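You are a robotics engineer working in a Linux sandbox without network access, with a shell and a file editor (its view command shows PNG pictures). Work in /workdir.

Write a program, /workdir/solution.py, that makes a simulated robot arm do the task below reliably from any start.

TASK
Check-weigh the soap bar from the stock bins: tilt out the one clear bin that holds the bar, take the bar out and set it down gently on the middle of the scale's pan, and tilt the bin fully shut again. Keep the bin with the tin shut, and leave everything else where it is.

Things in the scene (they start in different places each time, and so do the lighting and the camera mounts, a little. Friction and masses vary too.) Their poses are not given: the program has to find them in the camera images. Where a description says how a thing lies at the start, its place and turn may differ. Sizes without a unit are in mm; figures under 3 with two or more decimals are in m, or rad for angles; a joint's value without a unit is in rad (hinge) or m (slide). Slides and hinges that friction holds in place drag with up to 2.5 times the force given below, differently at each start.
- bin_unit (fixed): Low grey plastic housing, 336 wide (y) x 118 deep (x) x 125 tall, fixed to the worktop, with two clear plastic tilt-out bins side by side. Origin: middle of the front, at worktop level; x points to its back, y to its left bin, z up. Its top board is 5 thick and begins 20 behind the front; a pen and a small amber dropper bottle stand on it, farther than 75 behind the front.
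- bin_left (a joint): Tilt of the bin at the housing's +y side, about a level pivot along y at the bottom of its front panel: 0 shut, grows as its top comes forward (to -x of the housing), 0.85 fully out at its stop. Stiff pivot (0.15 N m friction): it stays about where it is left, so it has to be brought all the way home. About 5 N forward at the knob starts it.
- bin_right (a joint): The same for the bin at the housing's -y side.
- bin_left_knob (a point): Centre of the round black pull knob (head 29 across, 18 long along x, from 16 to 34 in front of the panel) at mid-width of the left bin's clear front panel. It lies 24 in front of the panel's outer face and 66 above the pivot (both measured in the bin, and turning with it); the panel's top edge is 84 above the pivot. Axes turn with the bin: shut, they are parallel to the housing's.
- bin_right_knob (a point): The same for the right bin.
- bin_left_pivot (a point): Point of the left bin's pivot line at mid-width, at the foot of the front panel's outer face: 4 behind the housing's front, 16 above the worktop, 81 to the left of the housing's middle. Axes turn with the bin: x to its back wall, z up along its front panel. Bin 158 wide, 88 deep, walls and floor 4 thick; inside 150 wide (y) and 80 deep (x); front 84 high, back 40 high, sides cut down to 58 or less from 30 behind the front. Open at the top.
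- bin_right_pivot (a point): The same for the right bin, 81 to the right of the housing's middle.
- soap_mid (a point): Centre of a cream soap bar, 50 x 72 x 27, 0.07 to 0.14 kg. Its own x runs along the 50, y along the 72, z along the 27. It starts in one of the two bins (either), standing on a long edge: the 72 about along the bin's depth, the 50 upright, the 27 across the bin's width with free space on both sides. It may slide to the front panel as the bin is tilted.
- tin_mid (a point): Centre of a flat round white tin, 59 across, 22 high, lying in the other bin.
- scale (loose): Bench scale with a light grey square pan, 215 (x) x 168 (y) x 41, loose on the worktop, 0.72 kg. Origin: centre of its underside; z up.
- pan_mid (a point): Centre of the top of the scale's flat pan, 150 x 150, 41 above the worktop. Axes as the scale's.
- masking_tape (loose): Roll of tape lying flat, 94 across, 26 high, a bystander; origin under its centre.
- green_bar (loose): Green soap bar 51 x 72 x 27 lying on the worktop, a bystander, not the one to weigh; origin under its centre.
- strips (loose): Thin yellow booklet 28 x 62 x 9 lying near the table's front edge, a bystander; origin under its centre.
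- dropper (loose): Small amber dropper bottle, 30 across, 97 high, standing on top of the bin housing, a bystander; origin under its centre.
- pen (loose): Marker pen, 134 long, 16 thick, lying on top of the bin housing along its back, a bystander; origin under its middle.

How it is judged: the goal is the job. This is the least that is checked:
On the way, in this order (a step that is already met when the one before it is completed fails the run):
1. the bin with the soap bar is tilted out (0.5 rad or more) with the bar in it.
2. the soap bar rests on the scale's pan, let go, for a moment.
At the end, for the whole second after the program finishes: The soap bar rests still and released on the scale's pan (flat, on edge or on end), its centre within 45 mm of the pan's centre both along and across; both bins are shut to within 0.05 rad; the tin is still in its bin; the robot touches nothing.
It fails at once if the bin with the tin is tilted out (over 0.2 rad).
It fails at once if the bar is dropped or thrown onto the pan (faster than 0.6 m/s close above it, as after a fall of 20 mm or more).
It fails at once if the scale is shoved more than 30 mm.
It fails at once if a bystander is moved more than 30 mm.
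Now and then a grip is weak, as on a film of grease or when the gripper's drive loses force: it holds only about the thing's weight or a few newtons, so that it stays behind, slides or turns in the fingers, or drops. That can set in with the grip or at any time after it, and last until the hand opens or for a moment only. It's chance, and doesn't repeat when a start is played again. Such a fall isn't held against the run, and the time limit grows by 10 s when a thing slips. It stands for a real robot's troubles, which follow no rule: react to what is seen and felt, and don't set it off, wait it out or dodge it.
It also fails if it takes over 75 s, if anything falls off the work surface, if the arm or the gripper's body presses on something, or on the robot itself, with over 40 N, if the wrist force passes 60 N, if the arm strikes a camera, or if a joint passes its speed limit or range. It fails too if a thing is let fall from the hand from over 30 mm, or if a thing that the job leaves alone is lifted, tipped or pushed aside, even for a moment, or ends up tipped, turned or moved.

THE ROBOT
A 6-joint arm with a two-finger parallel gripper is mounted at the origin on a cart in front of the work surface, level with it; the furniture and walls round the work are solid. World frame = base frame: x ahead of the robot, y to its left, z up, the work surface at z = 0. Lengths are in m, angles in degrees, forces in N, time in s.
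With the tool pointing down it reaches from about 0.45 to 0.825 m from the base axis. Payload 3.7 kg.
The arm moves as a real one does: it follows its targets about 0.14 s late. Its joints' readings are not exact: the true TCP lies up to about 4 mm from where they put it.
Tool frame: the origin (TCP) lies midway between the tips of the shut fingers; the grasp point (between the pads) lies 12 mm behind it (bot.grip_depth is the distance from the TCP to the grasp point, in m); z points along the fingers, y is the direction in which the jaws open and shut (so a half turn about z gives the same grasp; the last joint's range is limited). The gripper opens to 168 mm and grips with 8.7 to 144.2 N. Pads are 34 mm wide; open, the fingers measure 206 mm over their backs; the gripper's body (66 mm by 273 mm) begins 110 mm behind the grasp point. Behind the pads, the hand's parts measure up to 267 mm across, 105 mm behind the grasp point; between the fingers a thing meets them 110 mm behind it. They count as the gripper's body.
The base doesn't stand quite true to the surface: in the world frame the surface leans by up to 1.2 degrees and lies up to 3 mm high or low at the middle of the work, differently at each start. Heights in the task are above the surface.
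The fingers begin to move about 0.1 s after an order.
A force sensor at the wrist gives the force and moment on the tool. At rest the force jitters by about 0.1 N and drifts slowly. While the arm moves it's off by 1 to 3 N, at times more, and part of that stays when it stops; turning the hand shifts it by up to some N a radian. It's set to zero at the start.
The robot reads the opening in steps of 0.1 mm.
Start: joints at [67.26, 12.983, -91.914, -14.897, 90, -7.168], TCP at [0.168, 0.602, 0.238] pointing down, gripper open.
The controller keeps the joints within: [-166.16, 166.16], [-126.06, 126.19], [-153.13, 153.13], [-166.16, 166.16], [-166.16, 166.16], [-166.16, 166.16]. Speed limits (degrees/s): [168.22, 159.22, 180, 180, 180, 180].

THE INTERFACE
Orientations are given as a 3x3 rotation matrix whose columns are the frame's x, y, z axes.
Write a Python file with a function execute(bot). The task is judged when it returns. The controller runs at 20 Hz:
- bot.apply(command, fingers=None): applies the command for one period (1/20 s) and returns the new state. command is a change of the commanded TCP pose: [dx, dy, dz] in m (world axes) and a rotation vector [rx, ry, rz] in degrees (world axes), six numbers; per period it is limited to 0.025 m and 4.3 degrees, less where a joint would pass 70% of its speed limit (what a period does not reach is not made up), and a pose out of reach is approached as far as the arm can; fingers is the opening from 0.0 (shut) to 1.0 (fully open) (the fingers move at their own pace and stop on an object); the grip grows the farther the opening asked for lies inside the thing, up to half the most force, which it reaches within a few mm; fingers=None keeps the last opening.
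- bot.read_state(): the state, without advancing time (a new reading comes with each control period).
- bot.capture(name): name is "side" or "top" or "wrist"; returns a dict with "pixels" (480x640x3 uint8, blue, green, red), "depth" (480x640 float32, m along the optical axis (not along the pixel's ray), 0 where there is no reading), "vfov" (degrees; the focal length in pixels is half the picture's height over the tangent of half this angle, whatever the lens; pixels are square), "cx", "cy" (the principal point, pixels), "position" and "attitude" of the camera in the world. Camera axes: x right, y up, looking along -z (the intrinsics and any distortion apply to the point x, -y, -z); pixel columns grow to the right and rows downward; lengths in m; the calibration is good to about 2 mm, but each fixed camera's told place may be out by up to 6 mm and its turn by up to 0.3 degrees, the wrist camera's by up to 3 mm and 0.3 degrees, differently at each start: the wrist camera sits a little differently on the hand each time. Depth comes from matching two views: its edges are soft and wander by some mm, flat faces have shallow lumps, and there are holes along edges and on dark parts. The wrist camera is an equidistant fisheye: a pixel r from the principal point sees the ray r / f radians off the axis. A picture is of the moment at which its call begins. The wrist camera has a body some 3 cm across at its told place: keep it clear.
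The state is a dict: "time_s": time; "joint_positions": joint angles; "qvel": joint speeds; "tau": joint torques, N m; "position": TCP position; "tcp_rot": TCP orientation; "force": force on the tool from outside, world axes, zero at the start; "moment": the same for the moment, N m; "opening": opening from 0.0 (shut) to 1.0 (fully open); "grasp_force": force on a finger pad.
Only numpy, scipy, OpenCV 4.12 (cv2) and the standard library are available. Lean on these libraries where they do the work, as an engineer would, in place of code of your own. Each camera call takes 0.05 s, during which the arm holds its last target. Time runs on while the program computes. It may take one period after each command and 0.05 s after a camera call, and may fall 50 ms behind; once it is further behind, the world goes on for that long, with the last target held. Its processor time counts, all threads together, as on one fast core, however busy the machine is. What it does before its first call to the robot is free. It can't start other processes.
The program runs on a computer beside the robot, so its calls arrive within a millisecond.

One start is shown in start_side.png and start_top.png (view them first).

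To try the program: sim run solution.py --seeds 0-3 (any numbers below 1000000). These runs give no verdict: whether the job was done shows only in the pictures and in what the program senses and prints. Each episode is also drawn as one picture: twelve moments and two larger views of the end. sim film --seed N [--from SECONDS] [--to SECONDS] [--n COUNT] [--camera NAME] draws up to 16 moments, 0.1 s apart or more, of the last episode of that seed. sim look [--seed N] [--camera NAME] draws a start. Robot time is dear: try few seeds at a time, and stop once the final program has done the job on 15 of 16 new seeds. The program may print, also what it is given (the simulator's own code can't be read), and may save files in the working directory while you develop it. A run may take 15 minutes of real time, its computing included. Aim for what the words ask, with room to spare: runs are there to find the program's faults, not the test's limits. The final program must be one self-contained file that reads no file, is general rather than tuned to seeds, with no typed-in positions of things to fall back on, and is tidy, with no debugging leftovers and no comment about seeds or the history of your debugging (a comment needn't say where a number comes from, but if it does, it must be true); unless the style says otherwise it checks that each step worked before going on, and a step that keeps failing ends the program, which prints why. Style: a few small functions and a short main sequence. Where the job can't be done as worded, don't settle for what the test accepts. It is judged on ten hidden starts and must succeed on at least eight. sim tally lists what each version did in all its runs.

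View /workdir/start_side.png

View /workdir/start_top.png

```bash
cd /workdir; ls -la; sim --help; nproc; python3 -V
```

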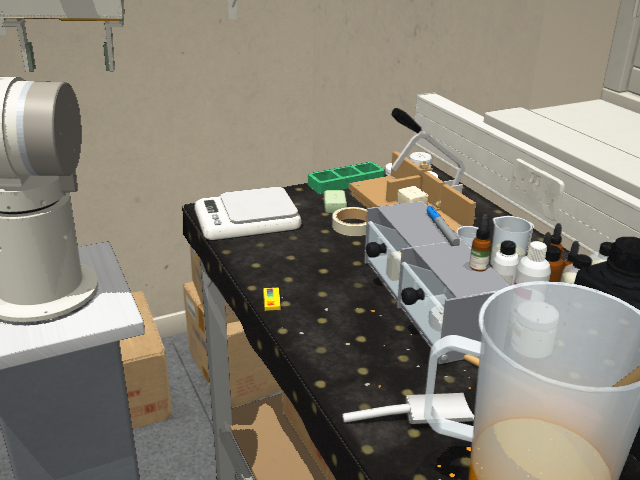

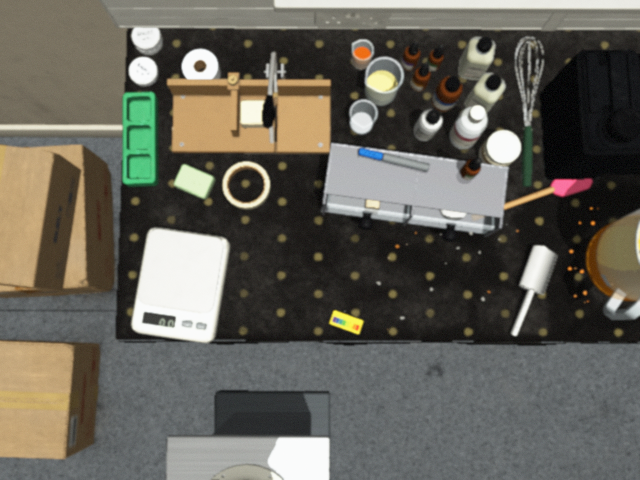

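```text
total 892
drwxr-xr-x  3 agent agent   4096 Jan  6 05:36 .
drwxr-xr-x 23 root  root    4096 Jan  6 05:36 ..
drwxr-xr-x  2 agent agent   4096 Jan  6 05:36 pics
-rw-r--r--  1 agent agent 416449 Jan  1  1970 start_side.png
-rw-r--r--  1 agent agent 480984 Jan  1  1970 start_top.png
usage: sim [-h] {run,look,film,tally} ...

positional arguments:
  {run,look,film,tally}

options:
  -h, --help            show this help message and exit
4
Python 3.13.15
```

```bash
cd /workdir; for c in run look film tally; do sim $c --help; done; ls pics; python3 -c "import matplotlib; print('mpl')"; mkdir -p d
cat > probe.py <<'E'
import numpy as np, pickle, time
def execute(bot):
    s=bot.read_state()
    print(s)
    out={n:bot.capture(n) for n in ("top","side","wrist")}
    for n,c in out.items(): print(n,{k:v for k,v in c.items() if k not in('pixels','depth')})
    pickle.dump(out,open('d/p_%d.pkl'%int(time.time()*1000),'wb'))
E
sim run probe.py --seeds 0-3; ls d pics
```

```text
usage: sim run [-h] [--seeds SEEDS] [--film] program

positional arguments:
  program

options:
  -h, --help     show this help message and exit
  --seeds SEEDS
  --film
usage: sim look [-h] [--seed SEED] [--camera CAMERA]

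options:
  -h, --help       show this help message and exit
  --seed SEED
  --camera CAMERA
usage: sim film [-h] [--seed SEED] [--from START] [--to STOP] [--n N]
                [--camera CAMERA]

options:
  -h, --help       show this help message and exit
  --seed SEED
  --from START
  --to STOP
  --n N
  --camera CAMERA
usage: sim tally [-h] [program]

positional arguments:
  program

options:
  -h, --help  show this help message and exit
seed 0: ran (1.45 s)
  peaks (forces smoothed over 0.04 s; joint_speed as a share of its limit): {'wrist_N': 0.04, 'joint_speed': 0.0}
  printed:
    {'time_s': 0.0, 'joint_positions': array([ 67.25925979,  12.98436859, -91.95665308, -14.86986179,
            90.00026959,  -7.16855941]), 'qvel': array([ 0.05445751, -0.05571599, -0.13438655, -0.06834607, -0.08900349,
            0.00169706]), 'tau': array([-5.65600698e-02, -4.99821415e+01,  3.35783116e+01, -8.83055855e+00,
           -1.82730632e-02,  2.48170304e-02]), 'position': array([0.16760584, 0.60165838, 0.23796534]), 'tcp_rot': array([[ 2.68451843e-01,  9.63292984e-01, -4.84439248e-04],
           [ 9.63292319e-01, -2.68452232e-01, -1.14360834e-03],
           [-1.23167869e-03, -1.59652839e-04, -9.99999229e-01]]), 'force': array([0., 0., 0.]), 'moment': array([-8.42043260e-05, -1.18478177e-03,  7.16686813e-04]), 'grasp_force': 0.0, 'opening': 1.0000654683966193}
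    top {'vfov': 37.58364761447568, 'cx': 314.86645309700606, 'cy': 244.37833345188747, 'position': array([ 0.38580391, -0.13220946,  1.40804619]), 'attitude': array([[ 0.00265377,  0.99357587, -0.11313684],
           [-0.99995409,  0.0015949 , -0.0094487 ],
           [-0.00920756,  0.11315672,  0.99353449]])}
    side {'vfov': 38.175565809579325, 'cx': 330.30907727080427, 'cy': 232.52989440767564, 'position': array([-0.0294515 , -1.19592461,  0.66725456]), 'attitude': array([[ 0.88039508,  0.22584794, -0.41700985],
           [-0.47345585,  0.36799959, -0.80025987],
           [-0.02727759,  0.9019806 ,  0.43091406]])}
    wrist {'vfov': 65.70646984690485, 'cx': 317.840332270052, 'cy': 236.26913450259408, 'position': array([0.18458257, 0.68679452, 0.45760144]), 'attitude': array([[ 0.96348583,  0.2582732 ,  0.07063993],
           [-0.26775493,  0.93084534,  0.24866494],
           [-0.00153135, -0.25849934,  0.96601022]])}
seed 1: ran (1.45 s)
  peaks (forces smoothed over 0.04 s; joint_speed as a share of its limit): {'wrist_N': 0.03, 'joint_speed': 0.0}
  printed:
    {'time_s': 0.0, 'joint_positions': array([ 67.26015869,  13.01929604, -91.95727742, -14.87033856,
            90.00105589,  -7.16749847]), 'qvel': array([-0.02192615,  0.01783962, -0.10640535, -0.00021353,  0.14022486,
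            0.0970016 ]), 'tau': array([-7.13748254e-01, -4.43196055e+01,  3.37668350e+01, -8.87260573e+00,
            1.22624111e-02,  5.76986934e-02]), 'position': array([0.16757485, 0.60162071, 0.23758358]), 'tcp_rot': array([[ 2.68454205e-01,  9.63292168e-01, -7.33712327e-04],
           [ 9.63290695e-01, -2.68455092e-01, -1.70290033e-03],
           [-1.83735936e-03, -2.49627504e-04, -9.99998281e-01]]), 'force': array([0., 0., 0.]), 'moment': array([0.01373229, 0.00915433, 0.00517448]), 'grasp_force': 0.0, 'opening': 1.0000654683966193}
    top {'vfov': 37.58364761447568, 'cx': 314.86645309700606, 'cy': 244.37833345188747, 'position': array([ 0.4083055 , -0.12569135,  1.40269448]), 'attitude': array([[-0.01915024,  0.99718613, -0.07247827],
           [-0.99979645, -0.018639  ,  0.00772351],
           [ 0.00635085,  0.07261142,  0.99734009]])}
    side {'vfov': 38.175565809579325, 'cx': 330.30907727080427, 'cy': 232.52989440767564, 'position': array([-4.27954108e-04, -1.18266890e+00,  7.09156140e-01]), 'attitude': array([[ 0.8861538 ,  0.2397425 , -0.39655388],
           [-0.46277379,  0.41369173, -0.78402779],
           [-0.02391372,  0.87828394,  0.47754105]])}
    wrist {'vfov': 65.70646984690485, 'cx': 317.840332270052, 'cy': 236.26913450259408, 'position': array([0.1846102 , 0.68688026, 0.45717282]), 'attitude': array([[ 0.96348777,  0.25820096,  0.07087723],
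           [-0.26774744,  0.93070258,  0.24920677],
           [-0.0016202 , -0.25908487,  0.9658532 ]])}
seed 2: ran (1.45 s)
  peaks (forces smoothed over 0.04 s; joint_speed as a share of its limit): {'wrist_N': 0.04, 'joint_speed': 0.0}
  printed:
    {'time_s': 0.0, 'joint_positions': array([ 67.26008116,  13.01999055, -91.95689143, -14.86991469,
            89.99987942,  -7.16720111]), 'qvel': array([-0.03939017, -0.04592746,  0.08248484, -0.01794283,  0.04818858,
           -0.09709163]), 'tau': array([ 1.08122309e-01, -4.52161842e+01,  3.35275430e+01, -8.81599176e+00,
           -4.01433629e-03, -4.46295759e-02]), 'position': array([0.1675814 , 0.60161752, 0.23757804]), 'tcp_rot': array([[ 2.68460497e-01,  9.63290425e-01, -7.19718548e-04],
           [ 9.63288913e-01, -2.68461362e-01, -1.72262565e-03],
           [-1.85260541e-03, -2.30839961e-04, -9.99998257e-01]]), 'force': array([0., 0., 0.]), 'moment': array([-0.00021081,  0.001995  ,  0.00150442]), 'grasp_force': 0.0, 'opening': 1.0000654683966193}
    top {'vfov': 37.58364761447568, 'cx': 314.86645309700606, 'cy': 244.37833345188747, 'position': array([ 0.36633569, -0.15458025,  1.4283166 ]), 'attitude': array([[-0.02925522,  0.99309618, -0.11359626],
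           [-0.99937178, -0.03133422, -0.01655905],
           [-0.02000418,  0.11304045,  0.99338899]])}
    side {'vfov': 38.175565809579325, 'cx': 330.30907727080427, 'cy': 232.52989440767564, 'position': array([-0.00943474, -1.19800807,  0.67727171]), 'attitude': array([[ 0.88819728,  0.21045801, -0.4084275 ],
           [-0.45900642,  0.36684899, -0.80915693],
           [-0.02046234,  0.90616182,  0.42243585]])}
    wrist {'vfov': 65.70646984690485, 'cx': 317.840332270052, 'cy': 236.26913450259408, 'position': array([0.18462041, 0.68687475, 0.45717054]), 'attitude': array([[ 0.96348497,  0.25821284,  0.07087203],
           [-0.26775759,  0.93069602,  0.24922035],
           [-0.00160842, -0.25909659,  0.96585008]])}
seed 3: ran (1.45 s)
  peaks (forces smoothed over 0.04 s; joint_speed as a share of its limit): {'wrist_N': 0.03, 'joint_speed': 0.0}
  printed:
    {'time_s': 0.0, 'joint_positions': array([ 67.25907881,  13.01986091, -91.95730767, -14.87007414,
            90.00034484,  -7.16770787]), 'qvel': array([-0.0443827 ,  0.05401718,  0.01864479,  0.08608548, -0.00609112,
           -0.048766  ]), 'tau': array([ 8.56983593e-01, -4.52561575e+01,  3.35222208e+01, -8.74702382e+00,
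            8.79098694e-02, -8.71636015e-03]), 'position': array([0.16758886, 0.60161386, 0.23757613]), 'tcp_rot': array([[ 2.68468828e-01,  9.63288097e-01, -7.28098197e-04],
           [ 9.63286589e-01, -2.68469709e-01, -1.72151949e-03],
           [-1.85379155e-03, -2.39192907e-04, -9.99998253e-01]]), 'force': array([0., 0., 0.]), 'moment': array([-0.01081067,  0.00169325,  0.00824125]), 'grasp_force': 0.0, 'opening': 1.0000654683966193}
    top {'vfov': 37.58364761447568, 'cx': 314.86645309700606, 'cy': 244.37833345188747, 'position': array([ 0.35838457, -0.14336453,  1.41910667]), 'attitude': array([[-0.01233406,  0.99313931, -0.11628491],
           [-0.9998762 , -0.01338612, -0.0082707 ],
           [-0.00977056,  0.1161685 ,  0.99318146]])}
    side {'vfov': 38.175565809579325, 'cx': 330.30907727080427, 'cy': 232.52989440767564, 'position': array([-0.04358333, -1.19487057,  0.67153344]), 'attitude': array([[ 0.89023545,  0.16469116, -0.42468538],
           [-0.4535128 ,  0.40747895, -0.7926456 ],
           [ 0.04250863,  0.89824147,  0.43744175]])}
    wrist {'vfov': 65.70646984690485, 'cx': 317.840332270052, 'cy': 236.26913450259408, 'position': array([0.18462812, 0.68687562, 0.45716486]), 'attitude': array([[ 0.96348212,  0.25822506,  0.07086616],
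           [-0.26776788,  0.93069302,  0.24922052],
           [-0.00159965, -0.2590952 ,  0.96585046]])}
4 run
d:
p_1799213821331.pkl
p_1799213821357.pkl
p_1799213821372.pkl
p_1799213821381.pkl

pics:
Traceback (most recent call last):
  File "<string>", line 1, in <module>
    import matplotlib; print('mpl')
    ^^^^^^^^^^^^^^^^^
ModuleNotFoundError: No module named 'matplotlib'
```

```bash
cd /workdir; ls pics; cat > v.py <<'E'
import pickle,glob,cv2,numpy as np
def cloud(c,fish=False):
    h,w=c['depth'].shape; f=h/2/np.tan(np.radians(c['vfov'])/2)
    u,v=np.meshgrid(np.arange(w),np.arange(h)); x=(u-c['cx'])/f; y=(v-c['cy'])/f
    if fish:
        r=np.hypot(x,y)+1e-9; k=np.tan(r)/r; x=x*k;y=y*k
    d=c['depth']; P=np.stack([x*d,-y*d,-d],-1)@c['attitude'].T+c['position']; P[d==0]=np.nan
    return P
def hm(P,lo=-.02,hi=.2):
    z=P[...,2]; im=cv2.applyColorMap(np.clip(np.nan_to_num((z-lo)/(hi-lo)*255),0,255).astype('u1'),cv2.COLORMAP_TURBO); im[np.isnan(z)]=0; return im
if __name__=='__main__':
    rows=[]
    for p in sorted(glob.glob('d/p_*')):
        o=pickle.load(open(p,'rb'))
        rows.append(np.hstack([o['top']['pixels'],hm(cloud(o['top'])),o['side']['pixels']]))
    cv2.imwrite('a.png',np.vstack(rows))
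E
python3 v.py
```

View /workdir/a.png

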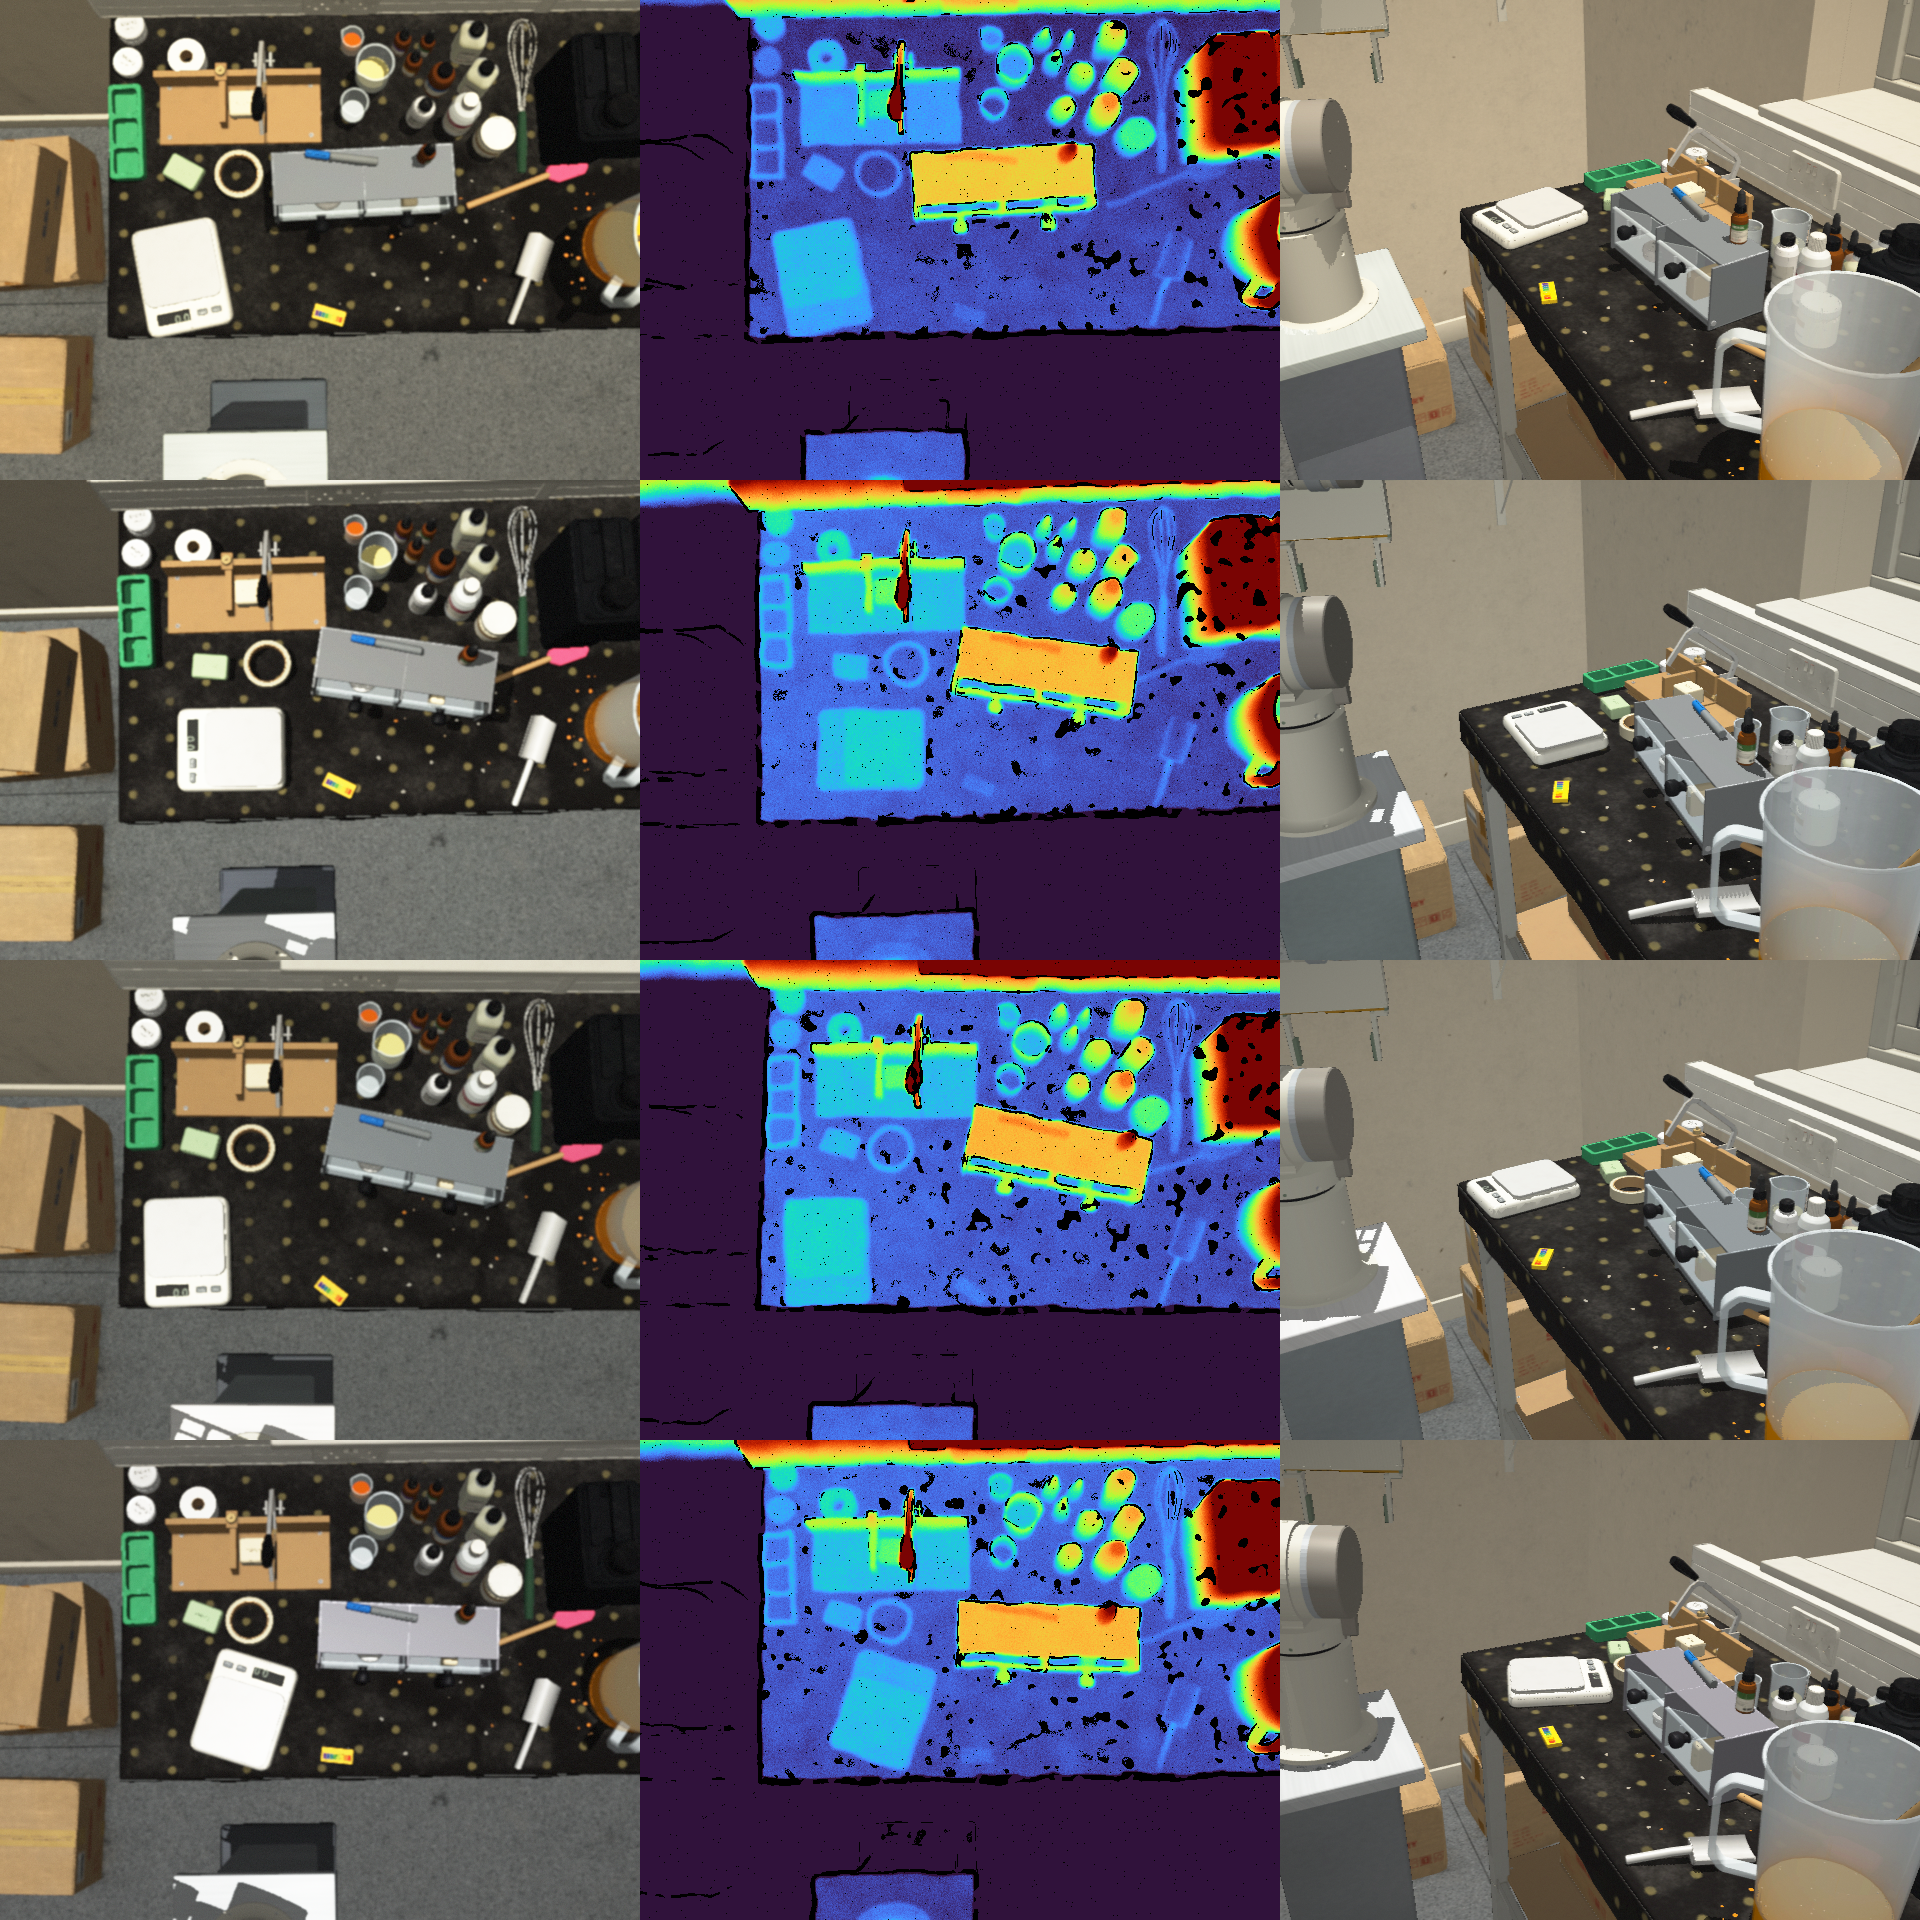

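```bash
cd /workdir; cat > lib.py <<'E'
import cv2
import numpy as np
from scipy import ndimage
from scipy.spatial.transform import Rotation

DT=0.05
def cloud(c,fish=False):
    h,w=c['depth'].shape; f=h/2/np.tan(np.radians(c['vfov'])/2)
    u,v=np.meshgrid(np.arange(w),np.arange(h)); x=(u-c['cx'])/f; y=(v-c['cy'])/f
    if fish:
        r=np.hypot(x,y)+1e-9; k=np.tan(r)/r; x=x*k;y=y*k
    d=c['depth']; P=np.stack([x*d,-y*d,-d],-1)@c['attitude'].T+c['position']; P[d==0]=np.nan
    return P
def table(P):
    p=P[::4,::4].reshape(-1,3); p=p[(abs(p[:,2])<.03)&(p[:,0]>.3)]
    k=np.ones(len(p),bool); A=np.c_[p[:,:2],np.ones(len(p))]
    for t in (.012,.008,.005,.004,.003,.003):
        c=np.linalg.lstsq(A[k],p[k,2],rcond=None)[0]; k=abs(A@c-p[:,2])<t
    n=np.array([-c[0],-c[1],1]); n/=np.linalg.norm(n)
    x=np.cross([0,1,0],n); x/=np.linalg.norm(x)
    T=np.eye(4); T[:3,:3]=np.c_[x,np.cross(n,x),n]; T[2,3]=c[2]
    return T
def loc(T,P): return (P-T[:3,3])@T[:3,:3]
def rects(Q,z,tol,minpx=800):
    m=abs(Q[...,2]-z)<tol
    m2=cv2.morphologyEx(cv2.morphologyEx(m.astype('u1'),cv2.MORPH_CLOSE,np.ones((3,3))),cv2.MORPH_OPEN,np.ones((5,5)))
    L,n=ndimage.label(m2); out=[]
    for i in range(1,n+1):
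        p=Q[(L==i)&m]
        if len(p)>minpx: out.append((cv2.minAreaRect((p[:,:2]*1000).astype('f4')),len(p),np.median(p[:,2])))
    return out
E
cat > t.py <<'E'
from lib import *
import pickle,glob
for p in sorted(glob.glob('d/p_*')):
    o=pickle.load(open(p,'rb')); P=cloud(o['top']); T=table(P); Q=loc(T,P); print(np.round(T[:3,2:].T,4))
    for z,t in((.125,.006),(.041,.004)):
        for r in rects(Q,z,t): print(z,np.round(r[0][0]),np.round(r[0][1]),round(r[0][2],1),r[1],round(r[2],4))
E
python3 t.py
cat > probe.py <<'E'
import sys; sys.path.insert(0,'/workdir')
import pickle,time
E
cat lib.py >> probe.py; cat >> probe.py <<'E'
def ry(a): return Rotation.from_euler('y',a).as_matrix()
def rz(a): return Rotation.from_euler('z',a).as_matrix()
DOWN=np.diag([1.,-1,-1])
def execute(bot):
    out={'top':bot.capture('top'),'side':bot.capture('side'),'w':[],'log':[]}
    P=cloud(out['top']);T=table(P);Q=loc(T,P)
    r=[r for r in rects(Q,.125,.006) if abs(max(r[0][1])-336)<20 and abs(min(r[0][1])-98)<25][0][0]
    yaw=np.radians((r[2]+45)%90-45)
    H=np.eye(4);H[:3,:3]=rz(yaw);H[:2,3]=np.array(r[0])/1000-.069*rz(yaw)[:2,0];H=T@H
    out['H']=H
    s=bot.read_state();cur=[s['position'],s['tcp_rot']]
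    def go(p,R,t,f=None):
        p0,R0=cur;w=Rotation.from_matrix(R@R0.T).as_rotvec();n=int(t/DT);last=0
        for i in range(1,n+1):
            u=(1-np.cos(np.pi*i/n))/2
            s=bot.apply(np.r_[(p-p0)*(u-last),np.degrees(w)*(u-last)],f);last=u;out['log'].append(s)
        for i in range(8): s=bot.apply(np.zeros(6));out['log'].append(s)
        cur[:]=p,R
        print(np.round(s['position']-p,4),np.round(s['joint_positions']),np.round(s['force'],1))
        return s
    go(np.array([.48,.25,.25]),rz(.5)@DOWN,2)
    for x,y,z,a in((-.06,0,.2,0),(-.1,0,.16,25),(-.12,0,.13,45),(-.12,0,.10,60)):
        s=go(H[:3,:3]@[x,y,z]+H[:3,3],H[:3,:3]@ry(-np.radians(a))@DOWN,2)
        out['w'].append((bot.capture('wrist'),s))
    out['side2']=bot.capture('side')
    pickle.dump(out,open('d/q_%d.pkl'%int(time.time()*1000),'wb'))
E
sim run probe.py --seeds 0-1; ls pics
```

```text
[[ 0.0165 -0.0027  0.9999]
 [ 0.      0.      0.0063]]
0.125 [ 628. -227.] [ 94. 331.] 2.6 7231 0.1244
0.041 [474. 130.] [149. 149.] 10.2 2991 0.0392
[[-0.0049 -0.0153  0.9999]
 [ 0.      0.      0.0039]]
0.125 [ 623. -305.] [328.  94.] 80.0 6911 0.1243
0.041 [482.  13.] [148. 145.] 89.3 3100 0.0394
[[-0.     -0.0115  0.9999]
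 [ 0.      0.      0.0062]]
0.125 [ 639. -309.] [329.  93.] 78.4 7069 0.1247
0.041 [477. 133.] [146. 149.] 3.6 3080 0.0393
[[-0.0188 -0.0012  0.9998]
 [ 0.      0.     -0.0086]]
0.125 [ 610. -307.] [331.  95.] 87.1 7164 0.1246
0.041 [452.  19.] [151. 147.] 69.9 2910 0.0392
seed 0: stopped at 10.87 s: the arm or the gripper's body pressed on something with over 40 N (10.87 s)
  peaks (forces smoothed over 0.04 s; joint_speed as a share of its limit): {'wrist_N': 4.34, 'joint_speed': 0.31}
  printed:
    [-0.0002  0.0009  0.0008] [  19.   -2. -106.  -14.   90.   -9.] [-0.  -0.  -0.2]
    [0.0005 0.0011 0.0013] [ -37.    9. -103.  -22.   91.  -26.] [ 0.4 -0.4 -0.2]
    [0.0004 0.0003 0.0011] [ -47.    5. -142.  -78.  105.  -33.] [ 0.7 -0.3  0.4]
    [0.0007 0.0001 0.0007] [ -58.   49. -153. -146.  121.  -37.] [ 0.2 -0.7  0.4]
seed 1: ran (13.65 s)
  peaks (forces smoothed over 0.04 s; joint_speed as a share of its limit): {'wrist_N': 1.46, 'joint_speed': 0.26}
  printed:
    [-0.0001  0.001   0.0012] [  19.   -2. -106.  -14.   90.   -9.] [-0.3  0.4 -0.1]
    [0.0005 0.0012 0.0015] [ -33.    4. -109.  -22.   90.  -35.] [-0.4  0.4  0.4]
    [0.0004 0.0004 0.0013] [ -47.   -1. -145.  -70.  108.  -47.] [-0.7 -0.2  0. ]
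    [ 0.0251 -0.0176  0.0011] [ -59.   34. -153. -121.  128.  -54.] [-0.6  0.2  0.2]
    [ 0.0249 -0.0172  0.0008] [ -67.   72. -145. -156.  143.  -55.] [-0.4  0.1 -0.2]
seed 0 drawn, picture: /workdir/pics/film_6_0.png
seed 1 drawn, picture: /workdir/pics/film_6_1.png
2 run
film_6_0.png
film_6_1.png
```

View /workdir/pics/film_6_0.png

```bash
cd /workdir; cat > t.py <<'E'
from lib import *
from v import hm
import pickle,glob
o=pickle.load(open(sorted(glob.glob('d/q_*'))[-1],'rb'))
cv2.imwrite('a.png',np.vstack([np.hstack([c['pixels'],hm(loc(o['H'],cloud(c,True)))]) for c,s in o['w']]))
E
python3 t.py
```

View /workdir/a.png

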